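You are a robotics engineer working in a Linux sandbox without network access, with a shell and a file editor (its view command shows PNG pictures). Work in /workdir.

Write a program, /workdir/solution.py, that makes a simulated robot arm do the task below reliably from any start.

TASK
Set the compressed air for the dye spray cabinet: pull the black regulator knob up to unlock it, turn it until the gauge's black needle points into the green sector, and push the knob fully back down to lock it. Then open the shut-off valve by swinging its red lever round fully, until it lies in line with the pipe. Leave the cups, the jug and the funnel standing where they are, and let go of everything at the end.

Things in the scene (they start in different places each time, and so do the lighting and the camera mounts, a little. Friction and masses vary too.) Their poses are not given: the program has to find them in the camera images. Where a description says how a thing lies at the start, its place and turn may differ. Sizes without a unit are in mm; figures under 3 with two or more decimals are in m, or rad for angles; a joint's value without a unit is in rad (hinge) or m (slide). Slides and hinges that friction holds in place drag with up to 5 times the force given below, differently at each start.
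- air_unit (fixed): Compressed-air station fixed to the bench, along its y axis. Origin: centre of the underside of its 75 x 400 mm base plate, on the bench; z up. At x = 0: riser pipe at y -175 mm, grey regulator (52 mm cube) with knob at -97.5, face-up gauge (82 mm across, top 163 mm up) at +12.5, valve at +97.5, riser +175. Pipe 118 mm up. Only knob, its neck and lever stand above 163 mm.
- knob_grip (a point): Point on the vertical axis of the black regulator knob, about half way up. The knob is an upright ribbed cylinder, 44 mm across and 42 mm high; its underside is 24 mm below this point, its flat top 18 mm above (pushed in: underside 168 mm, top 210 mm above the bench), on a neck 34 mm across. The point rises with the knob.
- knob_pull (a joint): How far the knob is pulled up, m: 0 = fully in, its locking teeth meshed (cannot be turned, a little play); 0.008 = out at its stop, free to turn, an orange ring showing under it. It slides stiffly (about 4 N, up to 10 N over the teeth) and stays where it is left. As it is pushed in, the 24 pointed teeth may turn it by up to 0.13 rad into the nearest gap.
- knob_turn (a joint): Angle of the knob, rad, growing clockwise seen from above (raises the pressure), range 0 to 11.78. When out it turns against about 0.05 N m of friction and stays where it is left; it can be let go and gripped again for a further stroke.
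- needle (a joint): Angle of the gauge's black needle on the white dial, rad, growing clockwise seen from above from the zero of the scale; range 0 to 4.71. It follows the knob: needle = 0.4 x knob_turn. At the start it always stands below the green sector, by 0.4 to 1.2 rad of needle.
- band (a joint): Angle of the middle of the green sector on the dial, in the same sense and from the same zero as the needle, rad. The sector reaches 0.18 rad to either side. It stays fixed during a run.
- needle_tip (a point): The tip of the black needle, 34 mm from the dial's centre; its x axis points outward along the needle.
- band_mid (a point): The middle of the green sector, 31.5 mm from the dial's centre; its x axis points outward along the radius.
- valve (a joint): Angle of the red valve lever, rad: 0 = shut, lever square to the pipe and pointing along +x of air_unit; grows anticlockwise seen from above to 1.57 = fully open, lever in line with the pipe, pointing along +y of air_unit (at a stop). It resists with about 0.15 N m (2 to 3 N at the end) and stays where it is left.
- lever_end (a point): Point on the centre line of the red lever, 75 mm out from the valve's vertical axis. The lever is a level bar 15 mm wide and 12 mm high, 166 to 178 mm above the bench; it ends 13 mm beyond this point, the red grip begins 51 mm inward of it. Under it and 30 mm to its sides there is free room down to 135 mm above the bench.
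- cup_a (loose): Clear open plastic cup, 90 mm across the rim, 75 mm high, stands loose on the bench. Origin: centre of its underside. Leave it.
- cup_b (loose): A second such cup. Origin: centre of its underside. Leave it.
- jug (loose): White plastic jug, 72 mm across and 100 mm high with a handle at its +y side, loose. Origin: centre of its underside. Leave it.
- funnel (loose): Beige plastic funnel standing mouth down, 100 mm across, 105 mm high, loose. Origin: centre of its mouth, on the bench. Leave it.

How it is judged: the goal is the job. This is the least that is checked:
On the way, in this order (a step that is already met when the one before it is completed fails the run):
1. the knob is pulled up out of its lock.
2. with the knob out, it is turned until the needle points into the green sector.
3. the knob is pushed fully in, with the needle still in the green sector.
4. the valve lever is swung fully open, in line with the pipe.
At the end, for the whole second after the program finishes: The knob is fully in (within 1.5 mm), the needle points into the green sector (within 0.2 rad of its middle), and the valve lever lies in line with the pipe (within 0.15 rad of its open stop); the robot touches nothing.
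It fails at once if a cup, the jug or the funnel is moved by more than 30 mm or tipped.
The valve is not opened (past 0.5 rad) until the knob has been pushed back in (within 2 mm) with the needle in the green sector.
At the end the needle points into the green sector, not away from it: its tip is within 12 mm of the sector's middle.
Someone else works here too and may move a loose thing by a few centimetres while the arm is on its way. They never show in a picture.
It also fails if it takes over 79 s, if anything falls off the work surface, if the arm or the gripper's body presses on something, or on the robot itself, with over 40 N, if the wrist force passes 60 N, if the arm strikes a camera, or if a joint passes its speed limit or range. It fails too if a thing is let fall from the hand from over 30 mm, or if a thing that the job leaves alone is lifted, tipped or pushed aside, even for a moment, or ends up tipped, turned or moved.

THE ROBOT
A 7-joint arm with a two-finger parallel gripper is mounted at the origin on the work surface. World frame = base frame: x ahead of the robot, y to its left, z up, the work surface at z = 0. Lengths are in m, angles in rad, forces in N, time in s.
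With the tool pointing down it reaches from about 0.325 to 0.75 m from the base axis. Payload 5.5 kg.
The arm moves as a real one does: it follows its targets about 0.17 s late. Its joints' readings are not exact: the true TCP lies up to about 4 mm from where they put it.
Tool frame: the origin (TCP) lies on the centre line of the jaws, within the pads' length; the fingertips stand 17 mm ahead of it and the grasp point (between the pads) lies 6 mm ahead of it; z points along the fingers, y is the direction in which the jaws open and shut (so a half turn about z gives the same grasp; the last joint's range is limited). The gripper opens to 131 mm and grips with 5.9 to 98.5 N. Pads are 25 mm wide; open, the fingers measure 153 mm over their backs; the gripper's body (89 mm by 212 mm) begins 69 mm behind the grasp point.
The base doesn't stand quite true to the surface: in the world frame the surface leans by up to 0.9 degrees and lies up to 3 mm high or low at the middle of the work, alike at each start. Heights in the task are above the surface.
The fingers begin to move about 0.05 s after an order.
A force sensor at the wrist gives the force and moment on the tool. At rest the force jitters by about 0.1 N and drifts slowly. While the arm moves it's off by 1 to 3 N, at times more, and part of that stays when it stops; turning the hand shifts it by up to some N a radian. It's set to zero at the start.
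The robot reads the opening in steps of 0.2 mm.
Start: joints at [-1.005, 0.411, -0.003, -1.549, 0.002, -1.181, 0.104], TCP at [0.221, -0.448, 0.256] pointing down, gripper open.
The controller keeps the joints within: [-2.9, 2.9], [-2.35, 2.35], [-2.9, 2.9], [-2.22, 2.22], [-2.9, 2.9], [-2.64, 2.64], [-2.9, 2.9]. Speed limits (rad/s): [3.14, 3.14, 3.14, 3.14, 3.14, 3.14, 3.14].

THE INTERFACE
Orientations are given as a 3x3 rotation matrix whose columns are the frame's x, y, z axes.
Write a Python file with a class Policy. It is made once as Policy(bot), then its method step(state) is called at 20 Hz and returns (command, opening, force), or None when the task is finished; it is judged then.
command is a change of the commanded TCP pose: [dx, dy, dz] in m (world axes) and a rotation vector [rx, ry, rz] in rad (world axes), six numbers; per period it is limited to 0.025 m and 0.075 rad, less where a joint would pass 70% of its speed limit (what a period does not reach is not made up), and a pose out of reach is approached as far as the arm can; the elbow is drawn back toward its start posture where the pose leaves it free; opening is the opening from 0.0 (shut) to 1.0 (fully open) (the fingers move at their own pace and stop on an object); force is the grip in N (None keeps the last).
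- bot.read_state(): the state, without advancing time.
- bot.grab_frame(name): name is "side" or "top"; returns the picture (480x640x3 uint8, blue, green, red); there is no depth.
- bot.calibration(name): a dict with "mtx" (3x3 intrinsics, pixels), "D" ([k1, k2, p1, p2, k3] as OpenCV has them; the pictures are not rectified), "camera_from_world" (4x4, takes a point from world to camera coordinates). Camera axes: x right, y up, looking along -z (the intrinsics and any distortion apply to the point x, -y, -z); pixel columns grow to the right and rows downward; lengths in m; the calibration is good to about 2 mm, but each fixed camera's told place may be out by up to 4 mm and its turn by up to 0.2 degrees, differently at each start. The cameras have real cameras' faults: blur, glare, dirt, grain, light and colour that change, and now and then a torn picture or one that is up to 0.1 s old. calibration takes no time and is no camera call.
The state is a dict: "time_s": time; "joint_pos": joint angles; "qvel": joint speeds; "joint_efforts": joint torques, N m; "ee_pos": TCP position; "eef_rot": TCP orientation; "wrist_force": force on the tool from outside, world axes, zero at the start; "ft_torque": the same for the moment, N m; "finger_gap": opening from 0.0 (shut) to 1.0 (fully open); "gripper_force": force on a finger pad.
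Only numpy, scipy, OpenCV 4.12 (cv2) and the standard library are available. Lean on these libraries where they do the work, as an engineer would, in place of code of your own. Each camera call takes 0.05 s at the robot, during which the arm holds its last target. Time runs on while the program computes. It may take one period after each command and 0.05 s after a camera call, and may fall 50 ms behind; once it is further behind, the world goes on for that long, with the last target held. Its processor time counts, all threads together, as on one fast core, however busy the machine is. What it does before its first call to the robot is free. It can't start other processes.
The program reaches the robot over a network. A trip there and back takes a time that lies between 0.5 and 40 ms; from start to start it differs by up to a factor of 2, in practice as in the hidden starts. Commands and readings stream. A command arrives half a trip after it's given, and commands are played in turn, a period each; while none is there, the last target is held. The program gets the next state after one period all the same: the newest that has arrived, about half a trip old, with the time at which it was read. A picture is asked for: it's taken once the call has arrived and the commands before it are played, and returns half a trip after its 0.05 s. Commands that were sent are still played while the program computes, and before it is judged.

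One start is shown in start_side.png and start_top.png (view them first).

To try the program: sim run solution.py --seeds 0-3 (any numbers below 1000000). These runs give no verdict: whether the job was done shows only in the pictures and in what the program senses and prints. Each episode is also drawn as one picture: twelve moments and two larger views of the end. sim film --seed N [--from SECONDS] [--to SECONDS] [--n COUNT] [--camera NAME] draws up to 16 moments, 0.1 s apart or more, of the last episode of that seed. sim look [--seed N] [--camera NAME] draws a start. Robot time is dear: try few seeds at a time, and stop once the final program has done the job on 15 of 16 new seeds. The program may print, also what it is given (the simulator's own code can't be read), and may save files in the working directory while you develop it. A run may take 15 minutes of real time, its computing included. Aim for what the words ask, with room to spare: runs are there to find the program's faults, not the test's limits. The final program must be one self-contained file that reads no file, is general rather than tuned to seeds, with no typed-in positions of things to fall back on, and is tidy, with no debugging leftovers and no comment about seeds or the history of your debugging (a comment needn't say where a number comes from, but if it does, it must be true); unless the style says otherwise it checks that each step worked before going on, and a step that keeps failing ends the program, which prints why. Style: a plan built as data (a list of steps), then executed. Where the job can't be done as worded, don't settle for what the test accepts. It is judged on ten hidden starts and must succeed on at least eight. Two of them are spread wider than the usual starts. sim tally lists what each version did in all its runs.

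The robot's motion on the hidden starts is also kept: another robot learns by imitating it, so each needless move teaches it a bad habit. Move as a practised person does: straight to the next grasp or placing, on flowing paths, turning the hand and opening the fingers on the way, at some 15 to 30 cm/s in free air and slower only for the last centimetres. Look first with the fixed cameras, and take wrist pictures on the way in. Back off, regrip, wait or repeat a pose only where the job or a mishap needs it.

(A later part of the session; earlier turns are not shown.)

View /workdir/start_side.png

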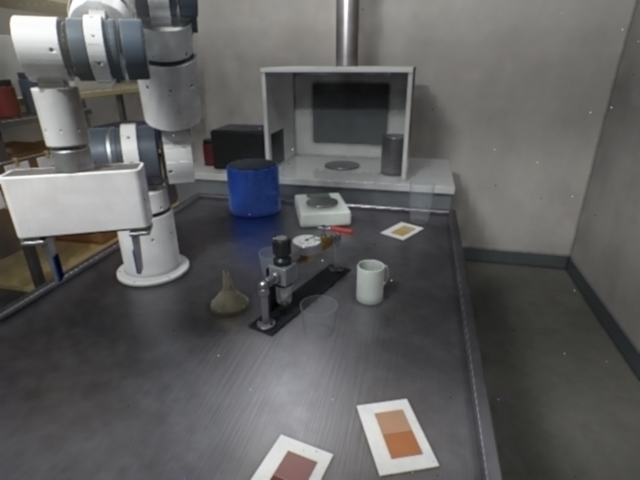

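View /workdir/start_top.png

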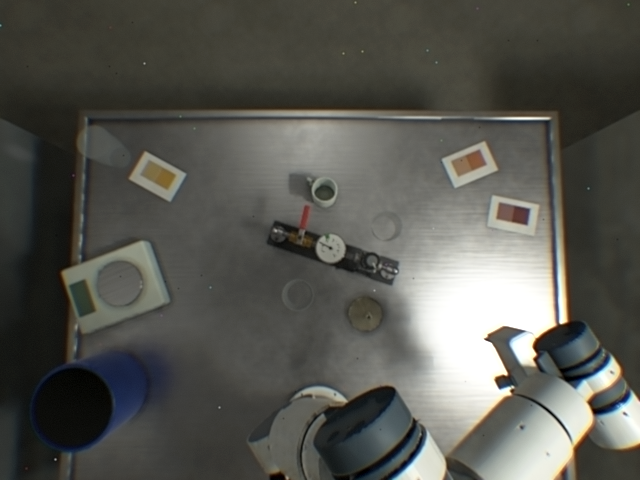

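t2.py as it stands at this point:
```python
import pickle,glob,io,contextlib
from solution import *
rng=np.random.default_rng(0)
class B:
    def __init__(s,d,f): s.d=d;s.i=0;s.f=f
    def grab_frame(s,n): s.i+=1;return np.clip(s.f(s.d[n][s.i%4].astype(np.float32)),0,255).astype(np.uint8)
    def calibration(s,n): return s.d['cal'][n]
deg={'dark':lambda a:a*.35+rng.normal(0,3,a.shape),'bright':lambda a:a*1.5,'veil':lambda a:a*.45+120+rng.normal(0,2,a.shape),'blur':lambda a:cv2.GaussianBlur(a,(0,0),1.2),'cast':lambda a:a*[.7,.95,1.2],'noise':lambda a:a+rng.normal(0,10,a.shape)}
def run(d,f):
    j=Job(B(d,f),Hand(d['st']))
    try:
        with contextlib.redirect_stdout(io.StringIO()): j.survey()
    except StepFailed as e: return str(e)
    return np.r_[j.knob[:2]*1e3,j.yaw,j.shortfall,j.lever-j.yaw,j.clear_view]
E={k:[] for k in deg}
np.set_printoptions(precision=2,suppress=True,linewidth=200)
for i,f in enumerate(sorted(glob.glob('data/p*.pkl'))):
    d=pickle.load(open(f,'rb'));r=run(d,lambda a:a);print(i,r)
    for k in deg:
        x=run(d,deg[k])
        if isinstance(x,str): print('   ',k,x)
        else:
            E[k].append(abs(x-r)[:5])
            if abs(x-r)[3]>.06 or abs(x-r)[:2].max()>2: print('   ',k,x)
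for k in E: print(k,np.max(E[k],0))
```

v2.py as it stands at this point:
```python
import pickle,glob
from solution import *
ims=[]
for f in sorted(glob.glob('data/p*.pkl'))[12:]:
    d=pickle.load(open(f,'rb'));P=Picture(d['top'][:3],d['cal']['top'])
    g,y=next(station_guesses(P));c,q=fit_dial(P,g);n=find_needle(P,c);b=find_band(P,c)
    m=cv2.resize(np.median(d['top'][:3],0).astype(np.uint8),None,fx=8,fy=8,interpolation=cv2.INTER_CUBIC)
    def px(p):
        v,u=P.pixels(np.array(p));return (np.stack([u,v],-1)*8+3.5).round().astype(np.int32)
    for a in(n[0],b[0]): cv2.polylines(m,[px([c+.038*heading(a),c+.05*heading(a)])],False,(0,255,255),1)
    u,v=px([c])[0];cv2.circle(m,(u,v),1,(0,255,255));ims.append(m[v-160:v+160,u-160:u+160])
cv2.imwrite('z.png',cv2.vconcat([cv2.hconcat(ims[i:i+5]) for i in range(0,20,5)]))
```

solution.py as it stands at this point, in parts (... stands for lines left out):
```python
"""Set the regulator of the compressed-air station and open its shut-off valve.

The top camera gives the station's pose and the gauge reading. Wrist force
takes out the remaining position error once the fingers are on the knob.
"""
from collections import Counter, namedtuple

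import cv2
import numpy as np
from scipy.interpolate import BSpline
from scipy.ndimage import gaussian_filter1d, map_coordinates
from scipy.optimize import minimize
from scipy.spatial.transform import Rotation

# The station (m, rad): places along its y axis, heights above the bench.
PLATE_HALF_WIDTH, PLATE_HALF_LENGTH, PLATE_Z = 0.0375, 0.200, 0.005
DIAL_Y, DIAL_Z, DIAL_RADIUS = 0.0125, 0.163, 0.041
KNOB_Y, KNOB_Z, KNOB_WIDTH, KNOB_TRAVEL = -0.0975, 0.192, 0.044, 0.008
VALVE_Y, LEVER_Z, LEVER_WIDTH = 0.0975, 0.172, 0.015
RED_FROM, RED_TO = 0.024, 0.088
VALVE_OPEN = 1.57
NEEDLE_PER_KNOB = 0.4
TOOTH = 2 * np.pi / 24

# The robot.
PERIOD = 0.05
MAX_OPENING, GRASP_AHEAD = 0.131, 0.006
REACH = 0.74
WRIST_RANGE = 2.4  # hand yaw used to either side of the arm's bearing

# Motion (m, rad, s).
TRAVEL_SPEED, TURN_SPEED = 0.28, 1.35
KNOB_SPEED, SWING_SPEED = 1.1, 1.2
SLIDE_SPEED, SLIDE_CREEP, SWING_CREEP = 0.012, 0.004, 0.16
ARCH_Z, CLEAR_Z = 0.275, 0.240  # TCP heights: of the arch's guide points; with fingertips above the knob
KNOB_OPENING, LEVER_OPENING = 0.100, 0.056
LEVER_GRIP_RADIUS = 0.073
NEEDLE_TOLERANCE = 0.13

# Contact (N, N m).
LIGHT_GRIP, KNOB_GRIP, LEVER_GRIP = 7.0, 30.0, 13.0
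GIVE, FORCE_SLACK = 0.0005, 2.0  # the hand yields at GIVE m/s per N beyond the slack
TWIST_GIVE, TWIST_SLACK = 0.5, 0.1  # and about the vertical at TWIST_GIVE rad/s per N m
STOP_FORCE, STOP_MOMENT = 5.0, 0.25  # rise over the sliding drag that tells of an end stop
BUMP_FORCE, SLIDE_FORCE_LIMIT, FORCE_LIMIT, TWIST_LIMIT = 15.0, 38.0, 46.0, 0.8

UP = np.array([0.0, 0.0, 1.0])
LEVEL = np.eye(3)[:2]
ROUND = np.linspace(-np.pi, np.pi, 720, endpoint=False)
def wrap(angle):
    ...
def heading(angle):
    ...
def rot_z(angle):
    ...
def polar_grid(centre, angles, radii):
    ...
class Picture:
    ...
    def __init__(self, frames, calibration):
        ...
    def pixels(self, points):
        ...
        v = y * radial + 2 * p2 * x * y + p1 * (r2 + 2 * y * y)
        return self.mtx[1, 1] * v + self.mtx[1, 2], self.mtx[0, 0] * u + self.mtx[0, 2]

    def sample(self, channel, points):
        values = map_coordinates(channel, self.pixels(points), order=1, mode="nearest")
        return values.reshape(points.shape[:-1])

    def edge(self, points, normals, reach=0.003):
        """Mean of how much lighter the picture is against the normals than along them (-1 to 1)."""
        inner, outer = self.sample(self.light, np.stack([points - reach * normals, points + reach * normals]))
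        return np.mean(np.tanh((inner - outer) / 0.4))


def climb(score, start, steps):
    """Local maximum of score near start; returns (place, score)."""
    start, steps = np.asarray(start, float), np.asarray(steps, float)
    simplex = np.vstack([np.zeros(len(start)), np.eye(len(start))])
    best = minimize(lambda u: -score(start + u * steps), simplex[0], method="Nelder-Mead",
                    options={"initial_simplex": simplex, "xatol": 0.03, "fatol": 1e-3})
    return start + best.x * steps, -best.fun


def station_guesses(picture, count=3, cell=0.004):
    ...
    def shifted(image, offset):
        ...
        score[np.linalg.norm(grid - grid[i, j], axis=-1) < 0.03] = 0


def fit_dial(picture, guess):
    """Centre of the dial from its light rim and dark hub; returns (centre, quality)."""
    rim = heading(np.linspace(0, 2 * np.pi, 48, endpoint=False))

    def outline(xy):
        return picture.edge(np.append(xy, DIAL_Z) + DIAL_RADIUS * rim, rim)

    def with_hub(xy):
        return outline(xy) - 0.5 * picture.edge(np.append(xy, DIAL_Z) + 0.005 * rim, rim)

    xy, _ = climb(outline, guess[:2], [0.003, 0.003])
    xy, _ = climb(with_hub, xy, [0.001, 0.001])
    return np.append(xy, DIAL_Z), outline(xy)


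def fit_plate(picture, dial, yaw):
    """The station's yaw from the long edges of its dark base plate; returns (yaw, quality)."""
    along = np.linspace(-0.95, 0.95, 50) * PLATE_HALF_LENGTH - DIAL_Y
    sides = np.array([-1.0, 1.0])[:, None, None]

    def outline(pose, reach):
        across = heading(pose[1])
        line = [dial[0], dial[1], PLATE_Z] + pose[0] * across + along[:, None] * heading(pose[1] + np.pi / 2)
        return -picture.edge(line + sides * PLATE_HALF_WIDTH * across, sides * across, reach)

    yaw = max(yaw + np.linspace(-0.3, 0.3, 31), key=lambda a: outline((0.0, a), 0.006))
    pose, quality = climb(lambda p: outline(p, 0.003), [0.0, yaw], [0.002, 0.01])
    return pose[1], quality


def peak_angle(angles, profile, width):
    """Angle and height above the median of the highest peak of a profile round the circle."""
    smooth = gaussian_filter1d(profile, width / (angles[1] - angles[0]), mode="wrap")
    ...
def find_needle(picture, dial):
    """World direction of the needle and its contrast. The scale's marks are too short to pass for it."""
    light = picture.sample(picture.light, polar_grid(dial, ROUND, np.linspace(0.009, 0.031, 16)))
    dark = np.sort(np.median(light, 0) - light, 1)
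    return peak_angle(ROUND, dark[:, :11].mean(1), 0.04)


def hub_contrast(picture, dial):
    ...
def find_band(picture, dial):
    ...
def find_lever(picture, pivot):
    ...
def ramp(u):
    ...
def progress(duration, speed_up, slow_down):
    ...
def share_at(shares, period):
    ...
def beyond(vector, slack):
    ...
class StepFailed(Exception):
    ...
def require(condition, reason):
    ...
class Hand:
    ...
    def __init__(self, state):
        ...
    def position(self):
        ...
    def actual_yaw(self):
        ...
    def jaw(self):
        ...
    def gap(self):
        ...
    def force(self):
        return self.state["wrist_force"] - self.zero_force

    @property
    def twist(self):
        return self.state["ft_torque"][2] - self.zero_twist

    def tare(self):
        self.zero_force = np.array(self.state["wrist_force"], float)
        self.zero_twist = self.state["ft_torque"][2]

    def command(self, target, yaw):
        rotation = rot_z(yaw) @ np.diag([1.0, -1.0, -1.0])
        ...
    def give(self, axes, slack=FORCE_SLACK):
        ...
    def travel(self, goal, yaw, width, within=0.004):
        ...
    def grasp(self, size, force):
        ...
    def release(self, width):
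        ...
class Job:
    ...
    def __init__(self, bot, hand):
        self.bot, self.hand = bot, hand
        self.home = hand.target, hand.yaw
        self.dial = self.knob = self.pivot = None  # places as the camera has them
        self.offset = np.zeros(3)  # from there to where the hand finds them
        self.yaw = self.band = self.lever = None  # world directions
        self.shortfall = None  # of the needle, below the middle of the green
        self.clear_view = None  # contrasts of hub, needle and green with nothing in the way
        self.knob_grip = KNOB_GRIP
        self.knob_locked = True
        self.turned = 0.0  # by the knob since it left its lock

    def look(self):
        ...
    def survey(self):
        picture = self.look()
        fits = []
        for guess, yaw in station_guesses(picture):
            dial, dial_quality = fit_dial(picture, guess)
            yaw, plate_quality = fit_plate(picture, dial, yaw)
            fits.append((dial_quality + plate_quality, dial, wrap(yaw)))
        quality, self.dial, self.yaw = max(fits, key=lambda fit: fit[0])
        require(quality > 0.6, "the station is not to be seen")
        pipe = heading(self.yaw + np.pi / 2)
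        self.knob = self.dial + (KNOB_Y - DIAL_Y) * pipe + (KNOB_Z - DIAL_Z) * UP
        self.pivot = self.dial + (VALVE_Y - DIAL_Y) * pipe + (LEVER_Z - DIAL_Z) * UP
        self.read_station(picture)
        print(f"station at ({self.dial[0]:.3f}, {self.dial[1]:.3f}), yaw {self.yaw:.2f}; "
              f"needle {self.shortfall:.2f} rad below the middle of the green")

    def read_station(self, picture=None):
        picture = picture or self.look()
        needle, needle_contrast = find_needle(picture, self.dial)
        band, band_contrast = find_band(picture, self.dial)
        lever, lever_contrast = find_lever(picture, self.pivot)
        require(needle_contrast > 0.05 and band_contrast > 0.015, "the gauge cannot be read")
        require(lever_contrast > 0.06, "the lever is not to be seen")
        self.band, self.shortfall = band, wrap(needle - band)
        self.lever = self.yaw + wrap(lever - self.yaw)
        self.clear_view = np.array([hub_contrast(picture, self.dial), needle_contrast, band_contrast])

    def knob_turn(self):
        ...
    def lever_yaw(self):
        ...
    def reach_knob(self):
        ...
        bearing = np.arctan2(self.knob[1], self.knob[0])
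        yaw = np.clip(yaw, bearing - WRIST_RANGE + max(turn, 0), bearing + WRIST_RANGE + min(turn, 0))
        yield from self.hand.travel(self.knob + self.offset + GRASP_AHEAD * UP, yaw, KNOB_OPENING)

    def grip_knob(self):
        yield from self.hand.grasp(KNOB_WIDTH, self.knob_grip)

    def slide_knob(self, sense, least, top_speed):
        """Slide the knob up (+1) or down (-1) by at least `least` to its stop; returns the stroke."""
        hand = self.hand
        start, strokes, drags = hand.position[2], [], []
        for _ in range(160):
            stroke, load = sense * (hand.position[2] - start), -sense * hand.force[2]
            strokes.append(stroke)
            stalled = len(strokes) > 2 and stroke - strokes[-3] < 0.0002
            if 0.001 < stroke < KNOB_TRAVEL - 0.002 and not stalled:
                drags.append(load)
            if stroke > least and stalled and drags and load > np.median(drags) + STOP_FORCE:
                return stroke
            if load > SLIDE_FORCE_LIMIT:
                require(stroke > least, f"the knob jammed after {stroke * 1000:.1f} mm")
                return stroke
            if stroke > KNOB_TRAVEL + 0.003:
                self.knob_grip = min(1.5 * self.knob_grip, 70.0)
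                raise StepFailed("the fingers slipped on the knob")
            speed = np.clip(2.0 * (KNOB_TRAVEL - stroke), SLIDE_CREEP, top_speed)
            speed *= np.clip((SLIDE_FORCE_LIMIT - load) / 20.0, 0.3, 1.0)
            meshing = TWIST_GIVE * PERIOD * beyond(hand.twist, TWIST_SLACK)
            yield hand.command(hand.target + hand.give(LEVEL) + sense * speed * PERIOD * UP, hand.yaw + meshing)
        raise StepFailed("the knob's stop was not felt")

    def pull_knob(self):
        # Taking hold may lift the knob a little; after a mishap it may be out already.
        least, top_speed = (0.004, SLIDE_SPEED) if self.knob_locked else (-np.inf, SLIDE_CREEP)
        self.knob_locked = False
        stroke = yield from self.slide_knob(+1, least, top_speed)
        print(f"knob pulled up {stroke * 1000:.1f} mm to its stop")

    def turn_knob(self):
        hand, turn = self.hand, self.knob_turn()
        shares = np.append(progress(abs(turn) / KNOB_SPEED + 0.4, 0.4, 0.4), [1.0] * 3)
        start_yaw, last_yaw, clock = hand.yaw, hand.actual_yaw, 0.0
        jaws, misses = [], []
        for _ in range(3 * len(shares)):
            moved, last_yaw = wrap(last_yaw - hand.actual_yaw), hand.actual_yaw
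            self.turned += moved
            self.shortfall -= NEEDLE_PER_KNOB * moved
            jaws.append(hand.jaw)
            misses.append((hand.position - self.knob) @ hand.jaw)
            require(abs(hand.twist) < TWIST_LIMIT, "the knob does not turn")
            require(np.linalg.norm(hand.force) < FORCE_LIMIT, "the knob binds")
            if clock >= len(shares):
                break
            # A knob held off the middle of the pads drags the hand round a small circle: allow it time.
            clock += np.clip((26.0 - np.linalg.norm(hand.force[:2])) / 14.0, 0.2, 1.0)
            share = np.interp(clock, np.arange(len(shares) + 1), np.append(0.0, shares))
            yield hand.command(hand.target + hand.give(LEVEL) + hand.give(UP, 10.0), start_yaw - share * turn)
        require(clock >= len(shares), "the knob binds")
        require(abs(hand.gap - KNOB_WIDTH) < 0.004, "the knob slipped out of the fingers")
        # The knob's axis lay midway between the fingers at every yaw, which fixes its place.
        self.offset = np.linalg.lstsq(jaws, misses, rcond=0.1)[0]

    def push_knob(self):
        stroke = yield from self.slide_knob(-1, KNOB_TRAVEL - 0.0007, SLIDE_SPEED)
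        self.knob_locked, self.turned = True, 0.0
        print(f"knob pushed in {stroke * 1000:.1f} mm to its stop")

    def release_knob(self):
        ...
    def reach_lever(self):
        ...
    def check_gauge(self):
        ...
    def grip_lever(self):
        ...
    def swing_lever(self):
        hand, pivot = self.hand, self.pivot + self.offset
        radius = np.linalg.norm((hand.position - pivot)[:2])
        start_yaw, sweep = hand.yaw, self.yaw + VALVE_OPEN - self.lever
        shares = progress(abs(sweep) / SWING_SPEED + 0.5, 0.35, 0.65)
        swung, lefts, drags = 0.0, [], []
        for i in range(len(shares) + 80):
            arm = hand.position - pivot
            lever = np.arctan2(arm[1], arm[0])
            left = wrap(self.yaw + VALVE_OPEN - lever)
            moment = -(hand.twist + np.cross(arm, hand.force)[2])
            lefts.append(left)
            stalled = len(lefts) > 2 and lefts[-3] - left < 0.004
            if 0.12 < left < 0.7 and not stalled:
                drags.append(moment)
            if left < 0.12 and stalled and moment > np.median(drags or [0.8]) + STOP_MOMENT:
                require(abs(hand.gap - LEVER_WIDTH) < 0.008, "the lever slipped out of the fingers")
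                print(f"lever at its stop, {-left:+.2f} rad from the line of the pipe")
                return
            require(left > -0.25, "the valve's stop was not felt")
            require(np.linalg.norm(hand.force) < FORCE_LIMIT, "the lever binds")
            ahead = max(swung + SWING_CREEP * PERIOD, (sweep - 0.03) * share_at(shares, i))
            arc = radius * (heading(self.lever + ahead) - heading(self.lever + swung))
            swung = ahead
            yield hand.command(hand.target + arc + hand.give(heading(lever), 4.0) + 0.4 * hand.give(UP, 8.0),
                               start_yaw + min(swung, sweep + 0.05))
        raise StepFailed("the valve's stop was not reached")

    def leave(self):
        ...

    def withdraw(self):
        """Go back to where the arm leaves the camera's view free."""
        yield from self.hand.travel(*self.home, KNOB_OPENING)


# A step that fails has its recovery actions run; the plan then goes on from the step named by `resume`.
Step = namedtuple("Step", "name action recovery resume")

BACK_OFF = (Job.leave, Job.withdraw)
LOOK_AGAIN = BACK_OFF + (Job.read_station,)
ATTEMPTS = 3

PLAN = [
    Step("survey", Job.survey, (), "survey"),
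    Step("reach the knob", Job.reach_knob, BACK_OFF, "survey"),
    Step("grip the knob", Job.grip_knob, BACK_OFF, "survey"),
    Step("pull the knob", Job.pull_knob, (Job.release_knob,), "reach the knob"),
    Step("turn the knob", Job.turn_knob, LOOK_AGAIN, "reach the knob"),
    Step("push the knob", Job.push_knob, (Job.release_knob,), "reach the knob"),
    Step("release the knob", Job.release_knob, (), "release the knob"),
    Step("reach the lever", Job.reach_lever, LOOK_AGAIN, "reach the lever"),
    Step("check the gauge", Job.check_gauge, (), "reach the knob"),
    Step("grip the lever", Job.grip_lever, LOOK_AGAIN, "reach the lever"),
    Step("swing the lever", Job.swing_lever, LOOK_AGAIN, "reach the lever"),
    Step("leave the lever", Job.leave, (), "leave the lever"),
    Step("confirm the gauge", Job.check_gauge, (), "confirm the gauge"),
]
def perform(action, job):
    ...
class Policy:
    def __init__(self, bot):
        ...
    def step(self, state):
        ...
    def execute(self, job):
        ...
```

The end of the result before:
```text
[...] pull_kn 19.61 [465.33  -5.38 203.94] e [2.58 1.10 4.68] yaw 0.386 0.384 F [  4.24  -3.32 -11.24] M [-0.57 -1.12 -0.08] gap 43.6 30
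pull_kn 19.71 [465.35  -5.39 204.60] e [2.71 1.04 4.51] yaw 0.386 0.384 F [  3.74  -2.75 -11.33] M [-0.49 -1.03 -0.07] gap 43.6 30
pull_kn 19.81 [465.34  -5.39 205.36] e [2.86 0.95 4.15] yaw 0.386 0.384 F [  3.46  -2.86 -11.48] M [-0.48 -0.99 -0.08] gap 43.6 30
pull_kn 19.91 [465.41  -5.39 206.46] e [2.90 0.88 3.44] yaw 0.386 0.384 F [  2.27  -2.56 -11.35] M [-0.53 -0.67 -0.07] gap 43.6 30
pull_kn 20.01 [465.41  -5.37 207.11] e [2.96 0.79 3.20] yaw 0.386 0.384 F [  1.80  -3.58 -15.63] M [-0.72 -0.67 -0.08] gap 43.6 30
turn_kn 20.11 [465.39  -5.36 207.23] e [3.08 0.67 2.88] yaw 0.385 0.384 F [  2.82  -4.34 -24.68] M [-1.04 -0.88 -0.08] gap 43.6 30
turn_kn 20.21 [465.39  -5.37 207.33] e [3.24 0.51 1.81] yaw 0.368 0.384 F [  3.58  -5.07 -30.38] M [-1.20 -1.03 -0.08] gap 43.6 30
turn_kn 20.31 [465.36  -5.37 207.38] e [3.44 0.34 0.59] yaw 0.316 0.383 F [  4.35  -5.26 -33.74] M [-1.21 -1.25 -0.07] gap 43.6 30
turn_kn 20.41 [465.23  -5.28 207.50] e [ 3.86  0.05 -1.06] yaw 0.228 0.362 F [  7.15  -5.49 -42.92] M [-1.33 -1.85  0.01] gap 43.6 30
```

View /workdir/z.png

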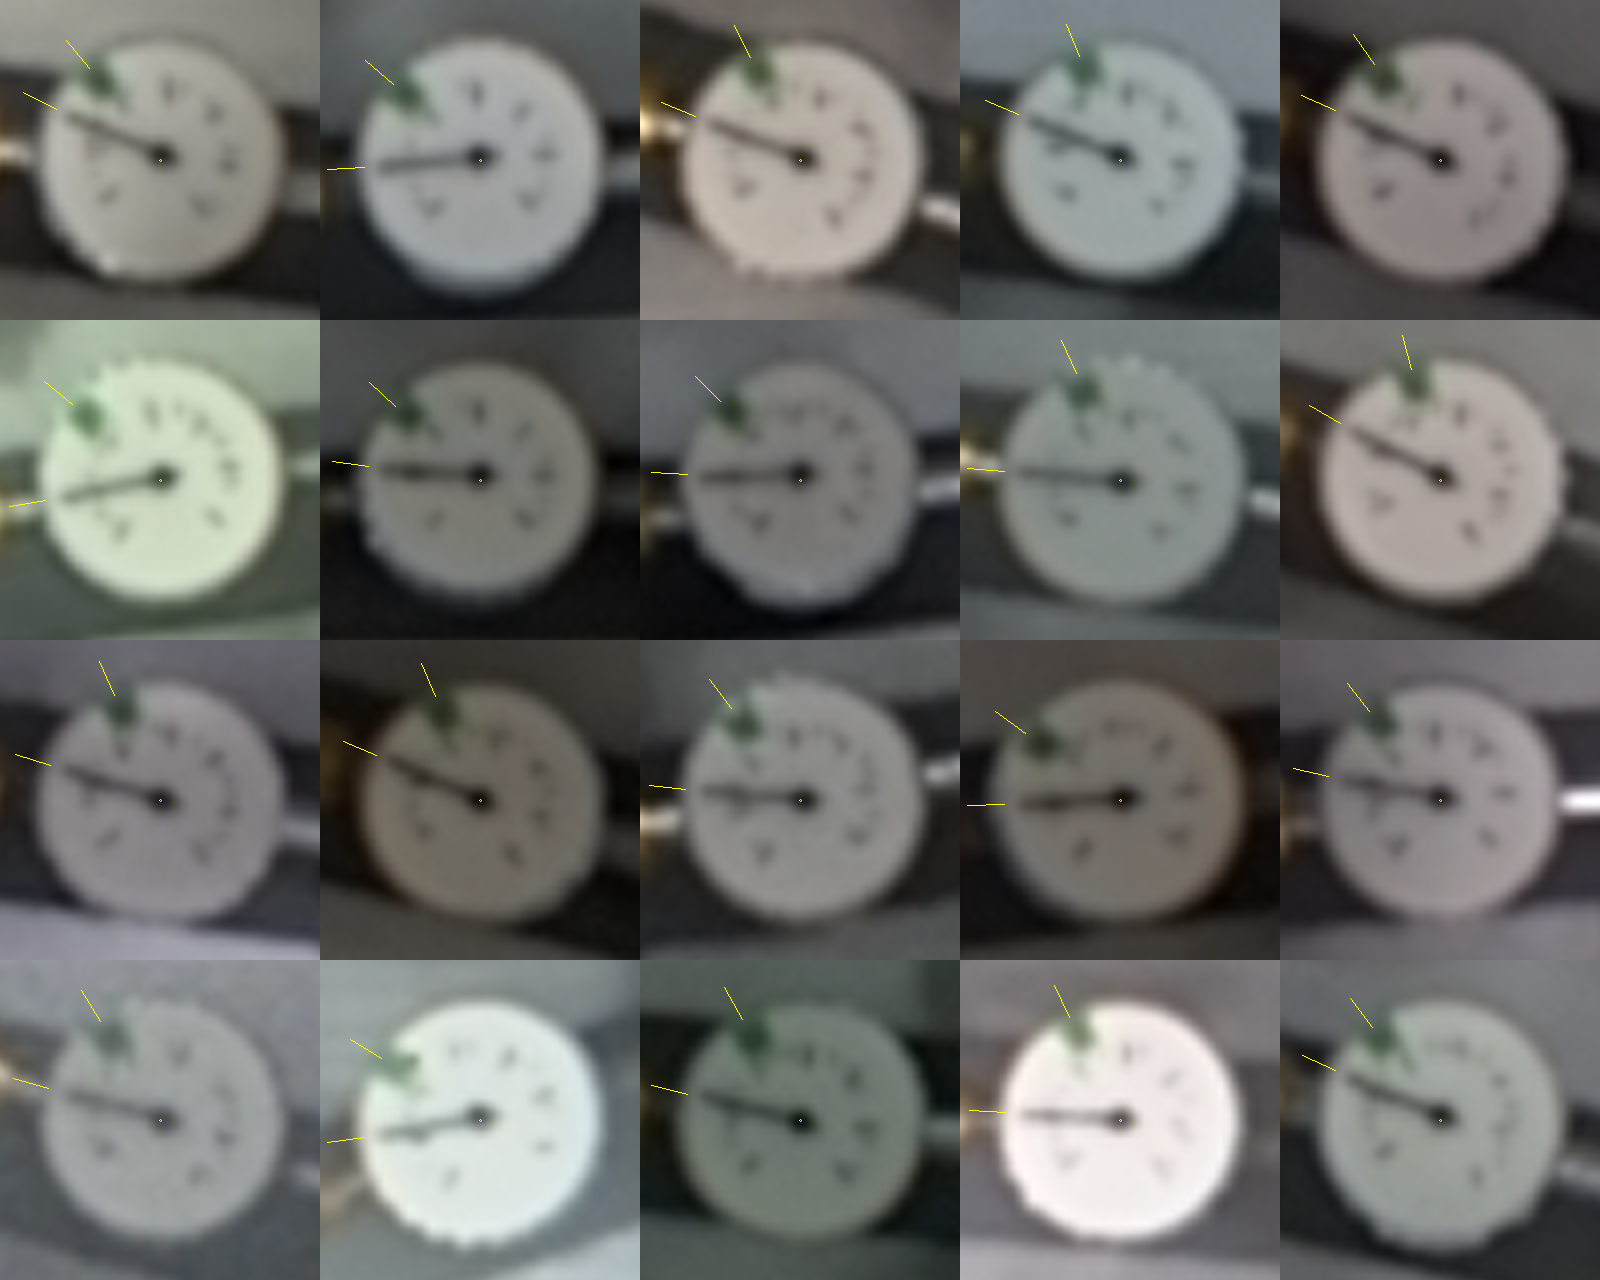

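```bash
cd /workdir; python3 - <<'E'
s=open('solution.py').read()
def rep(a,b):
    global s
    assert s.count(a)==1,a
    s=s.replace(a,b)
rep('''    def edge(self, points, normals, reach=0.003):
        """Mean of how much lighter the picture is against the normals than along them (-1 to 1)."""
''','''    def edge(self, points, normals, reach=0.003, scale=0.4):
        """How much lighter the picture is just behind the points than just ahead of them (-1 to 1)."""
''')
rep('(inner - outer) / 0.4))','(inner - outer) / scale))')
rep('''    def outline(xy):
        return picture.edge(np.append(xy, DIAL_Z) + DIAL_RADIUS * rim, rim)

    def with_hub(xy):
        return outline(xy) - 0.5 * picture.edge(np.append(xy, DIAL_Z) + 0.005 * rim, rim)

    xy, _ = climb(outline, guess[:2], [0.003, 0.003])
    xy, _ = climb(with_hub, xy, [0.001, 0.001])
    return np.append(xy, DIAL_Z), outline(xy)
''','''    def outline(xy, scale=0.4):
        return picture.edge(np.append(xy, DIAL_Z) + DIAL_RADIUS * rim, rim, scale=scale)

    def hub(xy):
        return -picture.sample(picture.light, np.append(xy, DIAL_Z) + 0.003 * rim).mean()

    by_rim = climb(outline, guess[:2], [0.003, 0.003])
    by_hub = climb(hub, by_rim, [0.001, 0.001])
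    centre = by_hub if np.linalg.norm(by_hub - by_rim) < 0.005 else by_rim
    return np.append(centre, DIAL_Z), outline(by_rim, FAINT_EDGE)
''')
rep('''    def outline(pose, reach):''','''    def outline(pose, reach=0.003, scale=0.4):''')
rep('sides * across, reach)','sides * across, reach, scale)')
rep('''    pose, quality = climb(lambda p: outline(p, 0.003), [0.0, yaw], [0.002, 0.01])
    return pose[1], quality''','''    pose = climb(outline, [0.0, yaw], [0.002, 0.01])
    return pose[1], outline(pose, scale=FAINT_EDGE)''')
rep('near start; returns (place, score).','near start.')
rep('return start + best.x * steps, -best.fun','return start + best.x * steps')
rep('np.sort(np.median(light, 0) - light, 1)','np.sort(gaussian_filter1d(light, 0.5 / (ROUND[1] - ROUND[0]), axis=0, mode="wrap") - light, 1)')
rep('# The robot.\n','FAINT_EDGE = 0.08  # step in log brightness that counts as an edge when a fit is rated\n\n# The robot.\n')
rep('quality > 0.6','quality > 0.9')
rep('needle_contrast > 0.05 and band_contrast > 0.015','needle_contrast > 0.025 and band_contrast > 0.01')
a=s.index('    def slide_knob');b=s.index('    def turn_knob')
s=s[:a]+'''    def slide_knob(self, sense, start, least, top_speed):
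        """Slide the knob up (+1) or down (-1) to its stop, at least `least` from the TCP height `start`."""
        hand = self.hand
        strokes, drags = [], []
        for _ in range(160):
            stroke, load = sense * (hand.position[2] - start), -sense * hand.force[2]
            strokes.append(stroke)
            stalled = len(strokes) > 2 and stroke - strokes[-3] < 0.0002
            if 0.001 < stroke < KNOB_TRAVEL - 0.002 and not stalled:
                drags.append(load)
            at_end = stroke > KNOB_TRAVEL or (stroke > least and stalled)
            if at_end and drags and load > np.median(drags) + STOP_FORCE:
                return stroke
            if load > SLIDE_FORCE_LIMIT:
                require(stroke > least, f"the knob jammed after {stroke * 1000:.1f} mm")
                return stroke
            if stroke > KNOB_TRAVEL + 0.003:
                self.knob_grip = min(1.5 * self.knob_grip, 70.0)
                raise StepFailed("the fingers slipped on the knob")
            speed = np.clip(2.0 * (KNOB_TRAVEL - stroke), SLIDE_CREEP, top_speed)
            speed *= np.clip((SLIDE_FORCE_LIMIT - load) / 20.0, 0.3, 1.0)
            # On the way in, the teeth may turn the knob into a gap.
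            meshing = beyond(hand.moment(self.knob + self.offset), TWIST_SLACK) if sense < 0 else 0.0
            yield hand.command(hand.target + hand.give(LEVEL) + sense * speed * PERIOD * UP,
                               hand.yaw + TWIST_GIVE * PERIOD * meshing)
        raise StepFailed("the knob's stop was not felt")

    def pull_knob(self):
        hand = self.hand
        # Taking hold may lift the knob a little; after a mishap it may be out already.
        least, top_speed = (0.005, SLIDE_SPEED) if self.knob_locked else (-np.inf, SLIDE_CREEP)
        self.knob_locked = False
        stroke = yield from self.slide_knob(+1, hand.position[2], least, top_speed)
        self.top = hand.position[2]
        print(f"knob pulled up {stroke * 1000:.1f} mm to its stop")
        yield hand.command(np.append(hand.target[:2], self.top - 0.0003), hand.yaw)

'''+s[b:]
rep('self.slide_knob(-1, KNOB_TRAVEL - 0.0007, SLIDE_SPEED)','self.slide_knob(-1, self.top, KNOB_TRAVEL - 0.0005, SLIDE_SPEED)')
rep('''        self.knob_locked = True
''','''        self.knob_locked = True
        self.top = None  # TCP height with the knob held at its upper stop
''')
rep('''    def tare(self):''','''    def moment(self, axis):
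        """Moment on the hand about the vertical through a point."""
        return self.twist + np.cross(self.position - axis, self.force)[2]

    def tare(self):''')
rep('moment = -(hand.twist + np.cross(arm, hand.force)[2])','moment = -hand.moment(pivot)')
rep('TWIST_SLACK = 0.5, 0.1 ','TWIST_SLACK = 1.0, 0.06 ')
rep('(hand.position - self.knob) @ hand.jaw','(hand.position - self.knob - self.offset) @ hand.jaw')
rep('self.offset = np.linalg.lstsq','self.offset = self.offset + np.linalg.lstsq')
open('solution.py','w').write(s)
E
python3 t2.py; python3 v2.py; cat > t3.py <<'E'
import pickle,glob
from solution import *
o=[]
for f in sorted(glob.glob('data/p*.pkl')):
    d=pickle.load(open(f,'rb'));P=Picture(d['top'][:3],d['cal']['top']);R=[]
    for g,y in station_guesses(P):
        c,q=fit_dial(P,g);yaw,q2=fit_plate(P,c,y);R.append(q+q2)
    o.append(R)
o=np.array(o);print(o.min(0),o.max(0))
E
python3 t3.py
```

View /workdir/z.png

```text
0 [496.35 -64.08   0.06   0.76   0.11   1.05   0.2    0.11]
1 [ 590.5  -224.56   -0.23    0.81    0.16    1.07    0.22    0.12]
2 [ 517.34 -188.26    0.09    0.84    0.03    0.98    0.21    0.12]
3 [559.72 -71.54  -0.34   0.8    0.08   0.51   0.14   0.07]
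    dark [558.91 -71.68  -0.34   0.73   0.09   0.48   0.12   0.05]
    veil [560.01 -71.57  -0.34   0.74   0.09   0.15   0.04   0.02]
4 [552.87  18.07  -0.29   0.59   0.04   1.09   0.24   0.12]
5 [466.04  -5.22  -0.05   0.86   0.12   0.94   0.23   0.11]
6 [554.94  35.04  -0.03   0.86   0.04   1.02   0.22   0.09]
7 [ 463.88 -177.82   -0.33    0.84    0.      1.16    0.25    0.13]
8 [516.23 -62.92   0.2    0.73  -0.01   1.24   0.24   0.14]
    dark [516.25 -63.64   0.2    0.65  -0.     0.93   0.21   0.09]
9 [ 649.65 -106.13    0.19    0.83    0.13    1.05    0.19    0.12]
    bright the gauge cannot be read
10 [557.39   8.84  -0.17   0.79   0.1    0.78   0.17   0.09]
11 [ 508.2  -104.07   -0.25    1.      0.07    0.95    0.26    0.1 ]
12 [ 503.08 -213.83   -0.15    0.48    0.04    1.      0.18    0.11]
13 [ 629.98 -120.02    0.06    0.81    0.13    0.97    0.22    0.12]
    noise [ 630.14 -120.44    0.07    0.7     0.13    1.02    0.2     0.11]
14 [451.54 -54.99  -0.32   0.76   0.11   0.99   0.22   0.12]
15 [536.67 -43.93  -0.14   0.82   0.03   1.13   0.23   0.1 ]
16 [469.53 -78.04  -0.26   0.54   0.14   1.13   0.24   0.12]
17 [ 592.07 -121.08    0.16    0.89    0.13    0.89    0.2     0.12]
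18 [ 632.9  -172.59   -0.02    0.67    0.      1.17    0.23    0.11]
    dark [ 632.63 -173.15   -0.02    0.76    0.01    0.92    0.22    0.07]
    veil [ 631.64 -172.66   -0.03    0.61    0.02    0.25    0.06    0.02]
    noise [ 632.21 -172.63   -0.02    0.73    0.      1.31    0.26    0.08]
19 [ 615.79 -119.83    0.01    0.64    0.22    0.17    0.12    0.09]
    dark [ 625.93 -118.69    0.09    0.68    0.11    0.23    0.12    0.1 ]
    veil [ 631.01 -118.82    0.1     0.78    0.13    0.22    0.06    0.02]
20 [515.25  -5.72  -0.1    1.08   0.03   1.04   0.19   0.09]
    noise [515.34  -5.11  -0.1    1.15   0.02   1.09   0.2    0.06]
21 [517.08 -59.85  -0.31   0.86   0.11   0.98   0.24   0.11]
22 [ 486.48 -136.56   -0.12    0.87    0.01    0.93    0.23    0.1 ]
    noise [ 486.11 -136.81   -0.12    0.79    0.02    0.96    0.26    0.11]
23 [519.42  -7.06  -0.28   0.77   0.1    1.42   0.27   0.13]
24 [ 511.11 -110.94    0.19    0.81    0.03    1.07    0.22    0.1 ]
    dark [ 510.77 -111.26    0.19    0.74    0.03    0.91    0.2     0.11]
25 [ 577.64 -261.79    0.15    0.65    0.03    1.22    0.24    0.11]
    noise [ 577.3  -262.73    0.15    0.51    0.06    1.14    0.23    0.07]
26 [ 505.3  -101.58    0.08    0.74    0.02    0.95    0.24    0.1 ]
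    dark [ 505.27 -101.6     0.08    0.8     0.02    0.81    0.21    0.07]
27 [ 538.72 -106.66   -0.32    0.76    0.05    0.63    0.17    0.06]
    dark [ 538.65 -106.68   -0.32    0.67    0.06    0.53    0.15    0.05]
28 [596.02  49.57   0.32   0.72   0.01   0.75   0.17   0.08]
    bright the gauge cannot be read
29 [454.11 -79.89  -0.1    0.81  -0.01   1.24   0.25   0.15]
30 [519.47 -33.04  -0.12   1.06  -0.01   0.8    0.15   0.09]
    bright the gauge cannot be read
31 [ 581.59 -132.96   -0.25    0.53    0.15    0.98    0.23    0.11]
dark [10.15  1.14  0.08  0.09  0.11]
bright [0.76 0.31 0.   0.03 0.01]
veil [15.22  1.01  0.08  0.14  0.08]
blur [1.18 1.01 0.01 0.04 0.02]
cast [0.06 0.07 0.   0.01 0.01]
noise [1.06 1.32 0.01 0.14 0.03]
[1.4587046  0.31270376 0.28341985] [1.7946997  1.0712645  0.97398746]
```

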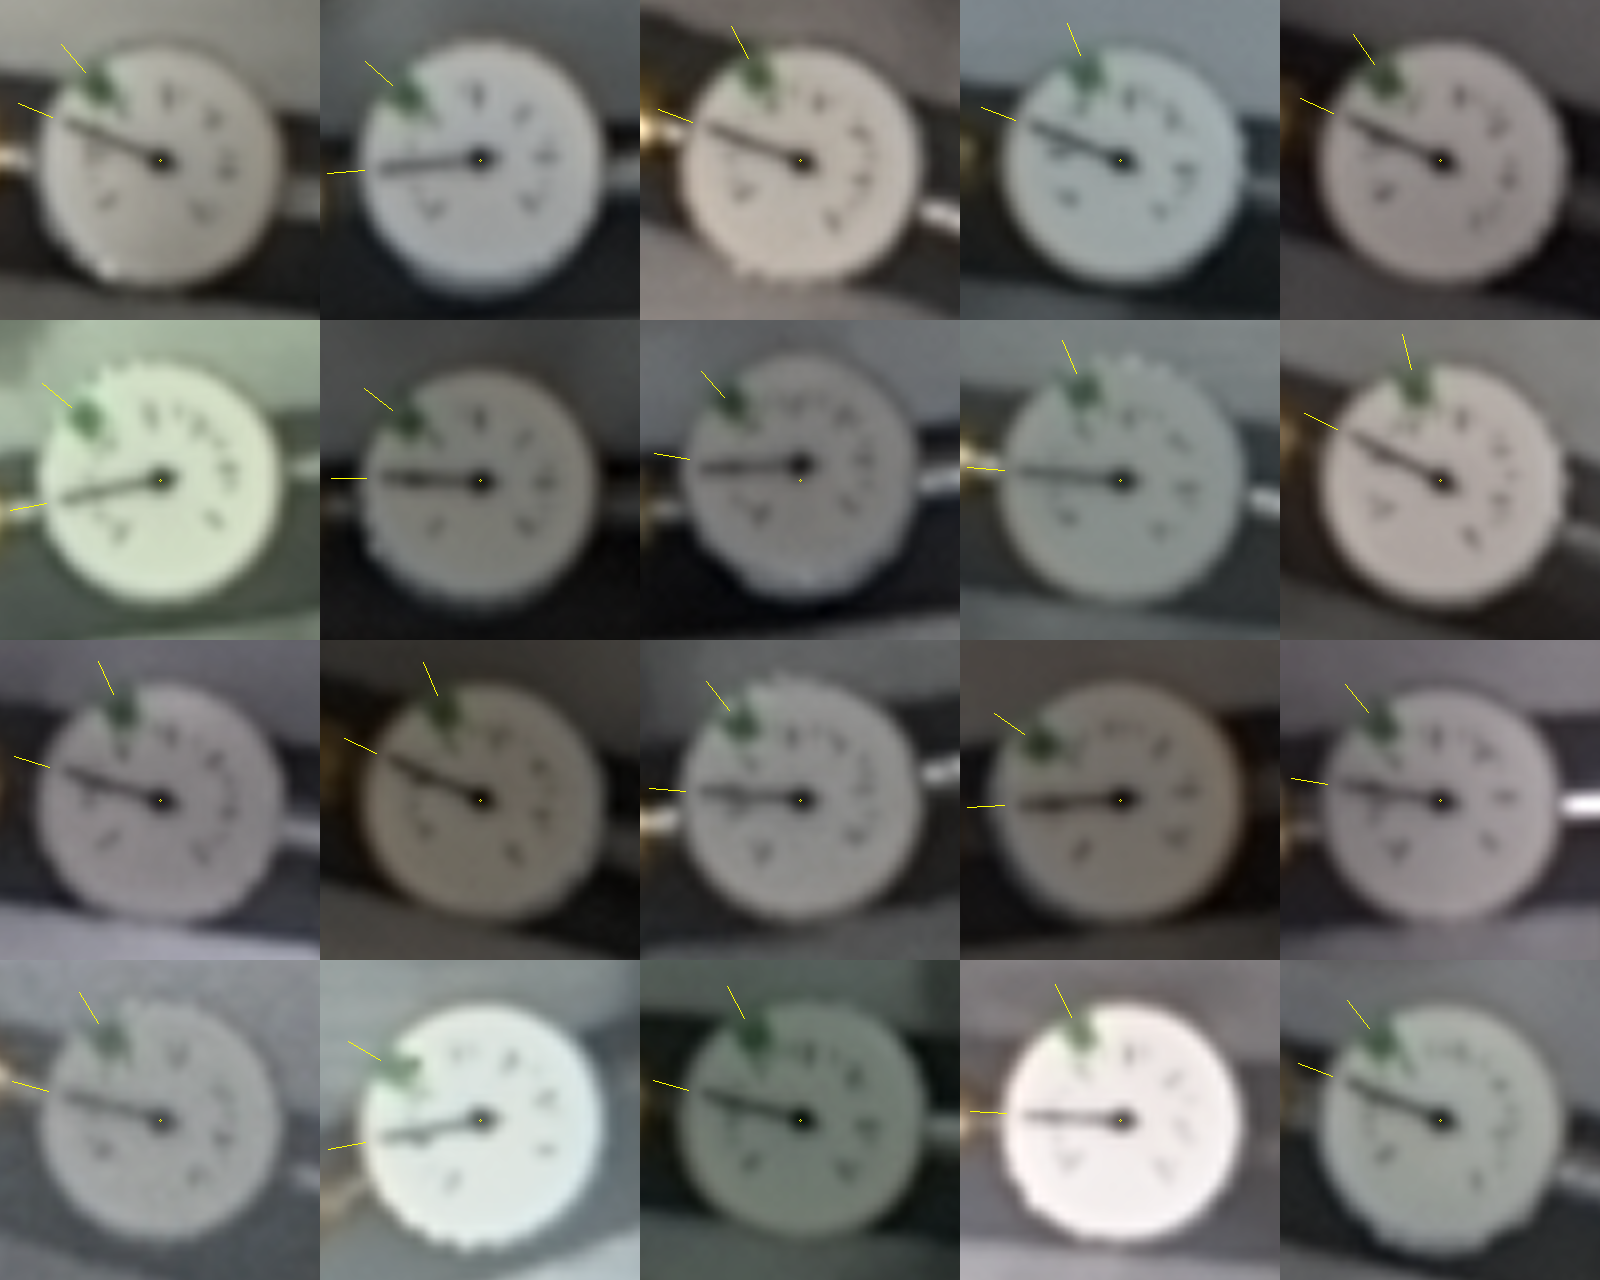

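```bash
cd /workdir; python3 - <<'E'
s=open('solution.py').read()
def rep(a,b):
    global s
    assert s.count(a)==1,a
    s=s.replace(a,b)
rep('''    by_hub = climb(hub, by_rim, [0.001, 0.001])
    centre = by_hub if np.linalg.norm(by_hub - by_rim) < 0.005 else by_rim
    return np.append(centre, DIAL_Z), outline(by_rim, FAINT_EDGE)
''','''    # Seen at a slant, the side of the gauge widens the rim; the hub is true.
    near = by_rim + list(product(np.linspace(-0.009, 0.009, 7), repeat=2))
    by_hub = climb(hub, max(near, key=hub), [0.001, 0.001])
    return np.append(by_hub, DIAL_Z), outline(by_rim, FAINT_EDGE)
''')
rep('''    yaw = max(yaw + np.linspace(-0.3, 0.3, 31), key=lambda a: outline((0.0, a), 0.006))
    pose = climb(outline, [0.0, yaw], [0.002, 0.01])
''','''    poses = product(np.linspace(-0.008, 0.008, 5), yaw + np.linspace(-0.32, 0.32, 33))
    pose = climb(outline, max(poses, key=lambda pose: outline(pose, 0.005)), [0.002, 0.01])
''')
rep('namedtuple\n\n','namedtuple\nfrom itertools import product\n\n')
rep('quality > 0.9','quality > 1.1')
rep('needle_contrast > 0.025','needle_contrast > 0.012')
open('solution.py','w').write(s)
E
python3 t2.py | grep -v '^[0-9]* \[' ; python3 t2.py | grep '^19'; python3 t3.py
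tail -n 8 s_c.py > c.txt; cat solution.py logtail.py > s_c.py; sed -n '/^_rk/,$p' c.txt >> s_c.py; tail -n 8 s_c.py;  sim run s_c.py --seeds 6 | tee oc.txt
cat solution.py logtail.py > dev.py; sim run dev.py --seeds 7-11,108,113 | tee out.txt
```

```text
    dark [558.91 -71.7   -0.34   0.73   0.09   0.48   0.12   0.05]
    veil [560.01 -71.55  -0.34   0.74   0.09   0.15   0.04   0.02]
    dark [516.25 -63.66   0.2    0.65  -0.     0.93   0.21   0.09]
    bright the gauge cannot be read
    noise [ 630.16 -120.54    0.07    0.7     0.13    1.      0.2     0.11]
    dark [ 632.63 -173.15   -0.02    0.76    0.01    0.92    0.22    0.07]
    veil [ 631.61 -172.66   -0.03    0.6     0.02    0.25    0.06    0.02]
    noise [ 632.21 -172.64   -0.02    0.74    0.      1.31    0.26    0.08]
    noise [515.34  -5.11  -0.1    1.15   0.02   1.09   0.2    0.06]
    noise [ 486.11 -136.81   -0.12    0.79    0.02    0.96    0.26    0.11]
    dark [ 510.77 -111.27    0.19    0.74    0.03    0.91    0.2     0.11]
    noise [ 577.33 -262.74    0.15    0.51    0.06    1.14    0.23    0.07]
    dark [ 505.27 -101.6     0.08    0.8     0.02    0.81    0.21    0.07]
    dark [ 538.65 -106.68   -0.32    0.67    0.06    0.53    0.15    0.05]
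    bright the gauge cannot be read
    bright the gauge cannot be read
dark [0.81 0.73 0.   0.09 0.02]
bright [0.27 0.12 0.   0.02 0.01]
veil [1.3  0.54 0.01 0.07 0.03]
blur [1.18 1.   0.01 0.04 0.02]
cast [0.05 0.14 0.   0.01 0.01]
noise [1.05 0.95 0.01 0.14 0.03]
19 [ 631.36 -119.14    0.1     0.79    0.13    0.99    0.21    0.11]
[1.5107675  0.3502186  0.28617987] [1.7943971  1.0860964  0.91707164]
            n='data/r%d.pkl'%time.time_ns();print(n);pickle.dump((s.log,s.bot.frames,s.bot.calibration('top')),open(n,'wb'))
        return c
_rk=Job.reach_knob
def reach_knob(s):
    if not hasattr(s,'inj'):
        s.inj=1; s.shortfall-=0.28; s.turned=0.125
    yield from _rk(s)
PLAN[1]=PLAN[1]._replace(action=reach_knob)
seed 6: ran (29.21 s, 0.12 s of it while the program computed)
  peaks (forces smoothed over 0.04 s; joint_speed as a share of its limit): {'wrist_N': 42.11, 'joint_speed': 0.35}
  printed:
    station at (0.472, 0.105), yaw -0.05; needle 0.87 rad below the middle of the green
    knob pulled up 8.2 mm to its stop
    'push the knob' failed: the knob jammed after 5.7 mm; trying again
    knob pulled up 4.7 mm to its stop
    knob pushed in 8.5 mm to its stop
    view [1.0514296 1.0142094 1.0001626] [0.9523697  0.23049909 0.10899061] 0.03490658503988664 0.015301908486475982 [0.00384838 0.00146401 0.        ]
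    'check the gauge' failed: needle seen -0.20 rad from the middle of the green; trying again
    knob pulled up 8.3 mm to its stop
    knob pushed in 8.4 mm to its stop
    view [1.067085  1.2087013 0.8013955] [0.9523697  0.23049909 0.10899061] 0.017453292519943098 -0.0043523499007959154 [0.00389354 0.00135769 0.        ]
    needle seen -0.03 rad from the middle of the green
    lever at its stop, +0.00 rad from the line of the pipe
    view [1.0745881  1.3020858  0.86088854] [0.9523697  0.23049909 0.10899061] 0.0 0.026179938779914647 [0.00389354 0.00135769 0.        ]
    needle seen -0.03 rad from the middle of the green
    done: pressure set, knob locked, valve open
    {'reach_knob': 3, 'grip_knob': 4, 'pull_knob': 19, 'turn_knob': 31, 'push_knob': 36, 'release_knob': 44, 'reach_lever': 3, 'grip_lever': 7, 'swing_lever': 24, 'leave': 14, 'check_gauge': 2}
    data/r1799214279019976898.pkl
seed 6 drawn, picture: /workdir/pics/film_44_6.png
1 run
seed 7: ran (14.99 s, 0.14 s of it while the program computed)
  peaks (forces smoothed over 0.04 s; joint_speed as a share of its limit): {'wrist_N': 24.1, 'joint_speed': 0.32}
  printed:
    station at (0.500, -0.074), yaw -0.33; needle 0.84 rad below the middle of the green
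    knob pulled up 8.2 mm to its stop
    knob pushed in 8.4 mm to its stop
    view [0.97682714 1.3713739  1.0797457 ] [1.1728096  0.25261024 0.12532522] 0.008726646259971549 0.0049893747852600735 [0.00348849 0.00161487 0.        ]
    needle seen -0.03 rad from the middle of the green
    lever at its stop, -0.02 rad from the line of the pipe
    view [1.0344436 1.3572621 0.9984754] [1.1728096  0.25261024 0.12532522] 0.0 0.026179938779914647 [0.00348849 0.00161487 0.        ]
    needle seen -0.02 rad from the middle of the green
    done: pressure set, knob locked, valve open
    {'reach_knob': 3, 'grip_knob': 10, 'pull_knob': 20, 'turn_knob': 24, 'push_knob': 16, 'release_knob': 19, 'reach_lever': 2, 'grip_lever': 4, 'swing_lever': 24, 'leave': 18, 'check_gauge': 1}
    data/r1799214293953032129.pkl
seed 8: ran (15.3 s, 0.14 s of it while the program computed)
  peaks (forces smoothed over 0.04 s; joint_speed as a share of its limit): {'wrist_N': 22.84, 'joint_speed': 0.32}
  printed:
    station at (0.494, 0.045), yaw 0.20; needle 0.73 rad below the middle of the green
    knob pulled up 8.2 mm to its stop
    knob pushed in 8.4 mm to its stop
    view [0.94063795 1.1970575  0.9568382 ] [1.2200572  0.23025343 0.14298089] 0.0 0.0053115880324982314 [0.00187327 0.00120819 0.        ]
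    needle seen -0.01 rad from the middle of the green
    lever at its stop, +0.01 rad from the line of the pipe
    view [1.0282547  1.2350684  0.96933025] [1.2200572  0.23025343 0.14298089] 0.0 0.008726646259971105 [0.00187327 0.00120819 0.        ]
    needle seen -0.01 rad from the middle of the green
    done: pressure set, knob locked, valve open
    {'reach_knob': 4, 'grip_knob': 11, 'pull_knob': 20, 'turn_knob': 24, 'push_knob': 17, 'release_knob': 20, 'reach_lever': 3, 'grip_lever': 7, 'swing_lever': 22, 'leave': 24, 'check_gauge': 2}
    data/r1799214294121180949.pkl
seed 9: ran (16.07 s, 0.12 s of it while the program computed)
  peaks (forces smoothed over 0.04 s; joint_speed as a share of its limit): {'wrist_N': 22.54, 'joint_speed': 0.33}
  printed:
    station at (0.629, 0.002), yaw 0.19; needle 0.83 rad below the middle of the green
    knob pulled up 8.3 mm to its stop
    knob pushed in 8.4 mm to its stop
    view [0.8722372 0.9951064 0.9293645] [1.0639997  0.1676716  0.11142194] -0.008726646259971549 -0.005128836786829429 [-0.00293316 -0.000878    0.        ]
    needle seen +0.03 rad from the middle of the green
    lever at its stop, +0.01 rad from the line of the pipe
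    view [1.0686839 1.526415  0.8563178] [1.0639997  0.1676716  0.11142194] -0.008726646259971549 -0.02617993877991509 [-0.00293316 -0.000878    0.        ]
    needle seen +0.03 rad from the middle of the green
    done: pressure set, knob locked, valve open
    {'reach_knob': 3, 'grip_knob': 15, 'pull_knob': 20, 'turn_knob': 23, 'push_knob': 16, 'release_knob': 19, 'reach_lever': 3, 'grip_lever': 5, 'swing_lever': 21, 'leave': 13, 'check_gauge': 1}
    data/r1799214297174317563.pkl
seed 10: ran (16.02 s, 0.12 s of it while the program computed)
  peaks (forces smoothed over 0.04 s; joint_speed as a share of its limit): {'wrist_N': 23.16, 'joint_speed': 0.32}
  printed:
    station at (0.535, 0.003), yaw -0.25; needle 1.01 rad below the middle of the green
    knob pulled up 7.8 mm to its stop
    knob pushed in 8.3 mm to its stop
    view [0.93004405 1.0435449  0.9100593 ] [0.9436283  0.2609625  0.09726566] -0.008726646259971549 -0.03050505596863526 [0.00271424 0.00064368 0.        ]
    needle seen +0.04 rad from the middle of the green
    lever at its stop, +0.02 rad from the line of the pipe
    view [0.98308986 1.097085   0.95705444] [0.9436283  0.2609625  0.09726566] -0.008726646259971549 -0.04363323129985819 [0.00271424 0.00064368 0.        ]
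    needle seen +0.04 rad from the middle of the green
    done: pressure set, knob locked, valve open
    {'reach_knob': 3, 'grip_knob': 14, 'pull_knob': 14, 'turn_knob': 16, 'push_knob': 10, 'release_knob': 14, 'reach_lever': 3, 'grip_lever': 4, 'swing_lever': 24, 'leave': 14, 'check_gauge': 1}
    data/r1799214297185110101.pkl
seed 11: ran (15.8 s, 0.12 s of it while the program computed)
  peaks (forces smoothed over 0.04 s; joint_speed as a share of its limit): {'wrist_N': 22.01, 'joint_speed': 0.32}
  printed:
    station at (0.577, 0.117), yaw -0.17; needle 0.79 rad below the middle of the green
    knob pulled up 8.2 mm to its stop
    knob pushed in 8.5 mm to its stop
    view [0.96947384 1.2786336  1.3094385 ] [0.81138086 0.18406518 0.0846457 ] -0.017453292519943542 -0.047004401110922106 [0.00572388 0.00072284 0.        ]
    needle seen +0.04 rad from the middle of the green
    lever at its stop, -0.01 rad from the line of the pipe
    view [1.0638009 1.3565022 1.2184658] [0.81138086 0.18406518 0.0846457 ] -0.017453292519943542 -0.04363323129985819 [0.00572388 0.00072284 0.        ]
    needle seen +0.04 rad from the middle of the green
    done: pressure set, knob locked, valve open
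    {'reach_knob': 2, 'grip_knob': 17, 'pull_knob': 19, 'turn_knob': 20, 'push_knob': 16, 'release_knob': 20, 'reach_lever': 2, 'grip_lever': 4, 'swing_lever': 23, 'leave': 9, 'check_gauge': 1}
    data/r1799214309111295061.pkl
seed 108: ran (16.02 s, 0.12 s of it while the program computed)
  peaks (forces smoothed over 0.04 s; joint_speed as a share of its limit): {'wrist_N': 24.32, 'joint_speed': 0.32}
  printed:
    station at (0.526, 0.104), yaw -0.10; needle 1.08 rad below the middle of the green
    knob pulled up 7.9 mm to its stop
    knob pushed in 8.3 mm to its stop
    view [0.69149464 1.0073022  0.5782984 ] [1.0023522  0.19464582 0.08808847] 0.008726646259971549 0.03939343258579791 [0.00275049 0.00221606 0.        ]
    needle seen -0.06 rad from the middle of the green
    lever at its stop, +0.00 rad from the line of the pipe
    view [1.0120968  1.2326782  0.92825115] [1.0023522  0.19464582 0.08808847] 0.017453292519943542 0.06108652381980173 [0.00275049 0.00221606 0.        ]
    needle seen -0.05 rad from the middle of the green
    done: pressure set, knob locked, valve open
    {'reach_knob': 2, 'grip_knob': 12, 'pull_knob': 15, 'turn_knob': 16, 'push_knob': 11, 'release_knob': 14, 'reach_lever': 2, 'grip_lever': 4, 'swing_lever': 25, 'leave': 8, 'check_gauge': 1}
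    data/r1799214307545925701.pkl
seed 113: ran (14.95 s, 0.12 s of it while the program computed)
  peaks (forces smoothed over 0.04 s; joint_speed as a share of its limit): {'wrist_N': 22.06, 'joint_speed': 0.33}
  printed:
    station at (0.496, 0.008), yaw 0.08; needle 0.74 rad below the middle of the green
    knob pulled up 8.2 mm to its stop
    knob pushed in 8.4 mm to its stop
    view [0.9742232  1.1951846  0.89250994] [0.9620981  0.23371398 0.09713796] -0.008726646259971993 0.012361462124425196 [-0.0016536  -0.00167694  0.        ]
    needle seen -0.00 rad from the middle of the green
    lever at its stop, -0.01 rad from the line of the pipe
    view [0.9852017 1.1947817 0.9174137] [0.9620981  0.23371398 0.09713796] -0.008726646259971993 0.0 [-0.0016536  -0.00167694  0.        ]
    needle seen -0.00 rad from the middle of the green
    done: pressure set, knob locked, valve open
    {'reach_knob': 3, 'grip_knob': 4, 'pull_knob': 20, 'turn_knob': 22, 'push_knob': 15, 'release_knob': 18, 'reach_lever': 3, 'grip_lever': 5, 'swing_lever': 23, 'leave': 21, 'check_gauge': 1}
    data/r1799214310205781414.pkl
seed 7 drawn, picture: /workdir/pics/film_51_7.png
seed 8 drawn, picture: /workdir/pics/film_51_8.png
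seed 9 drawn, picture: /workdir/pics/film_51_9.png
seed 10 drawn, picture: /workdir/pics/film_51_10.png
seed 11 drawn, picture: /workdir/pics/film_51_11.png
seed 108 drawn, picture: /workdir/pics/film_51_108.png
seed 113 drawn, picture: /workdir/pics/film_51_113.png
7 run
```

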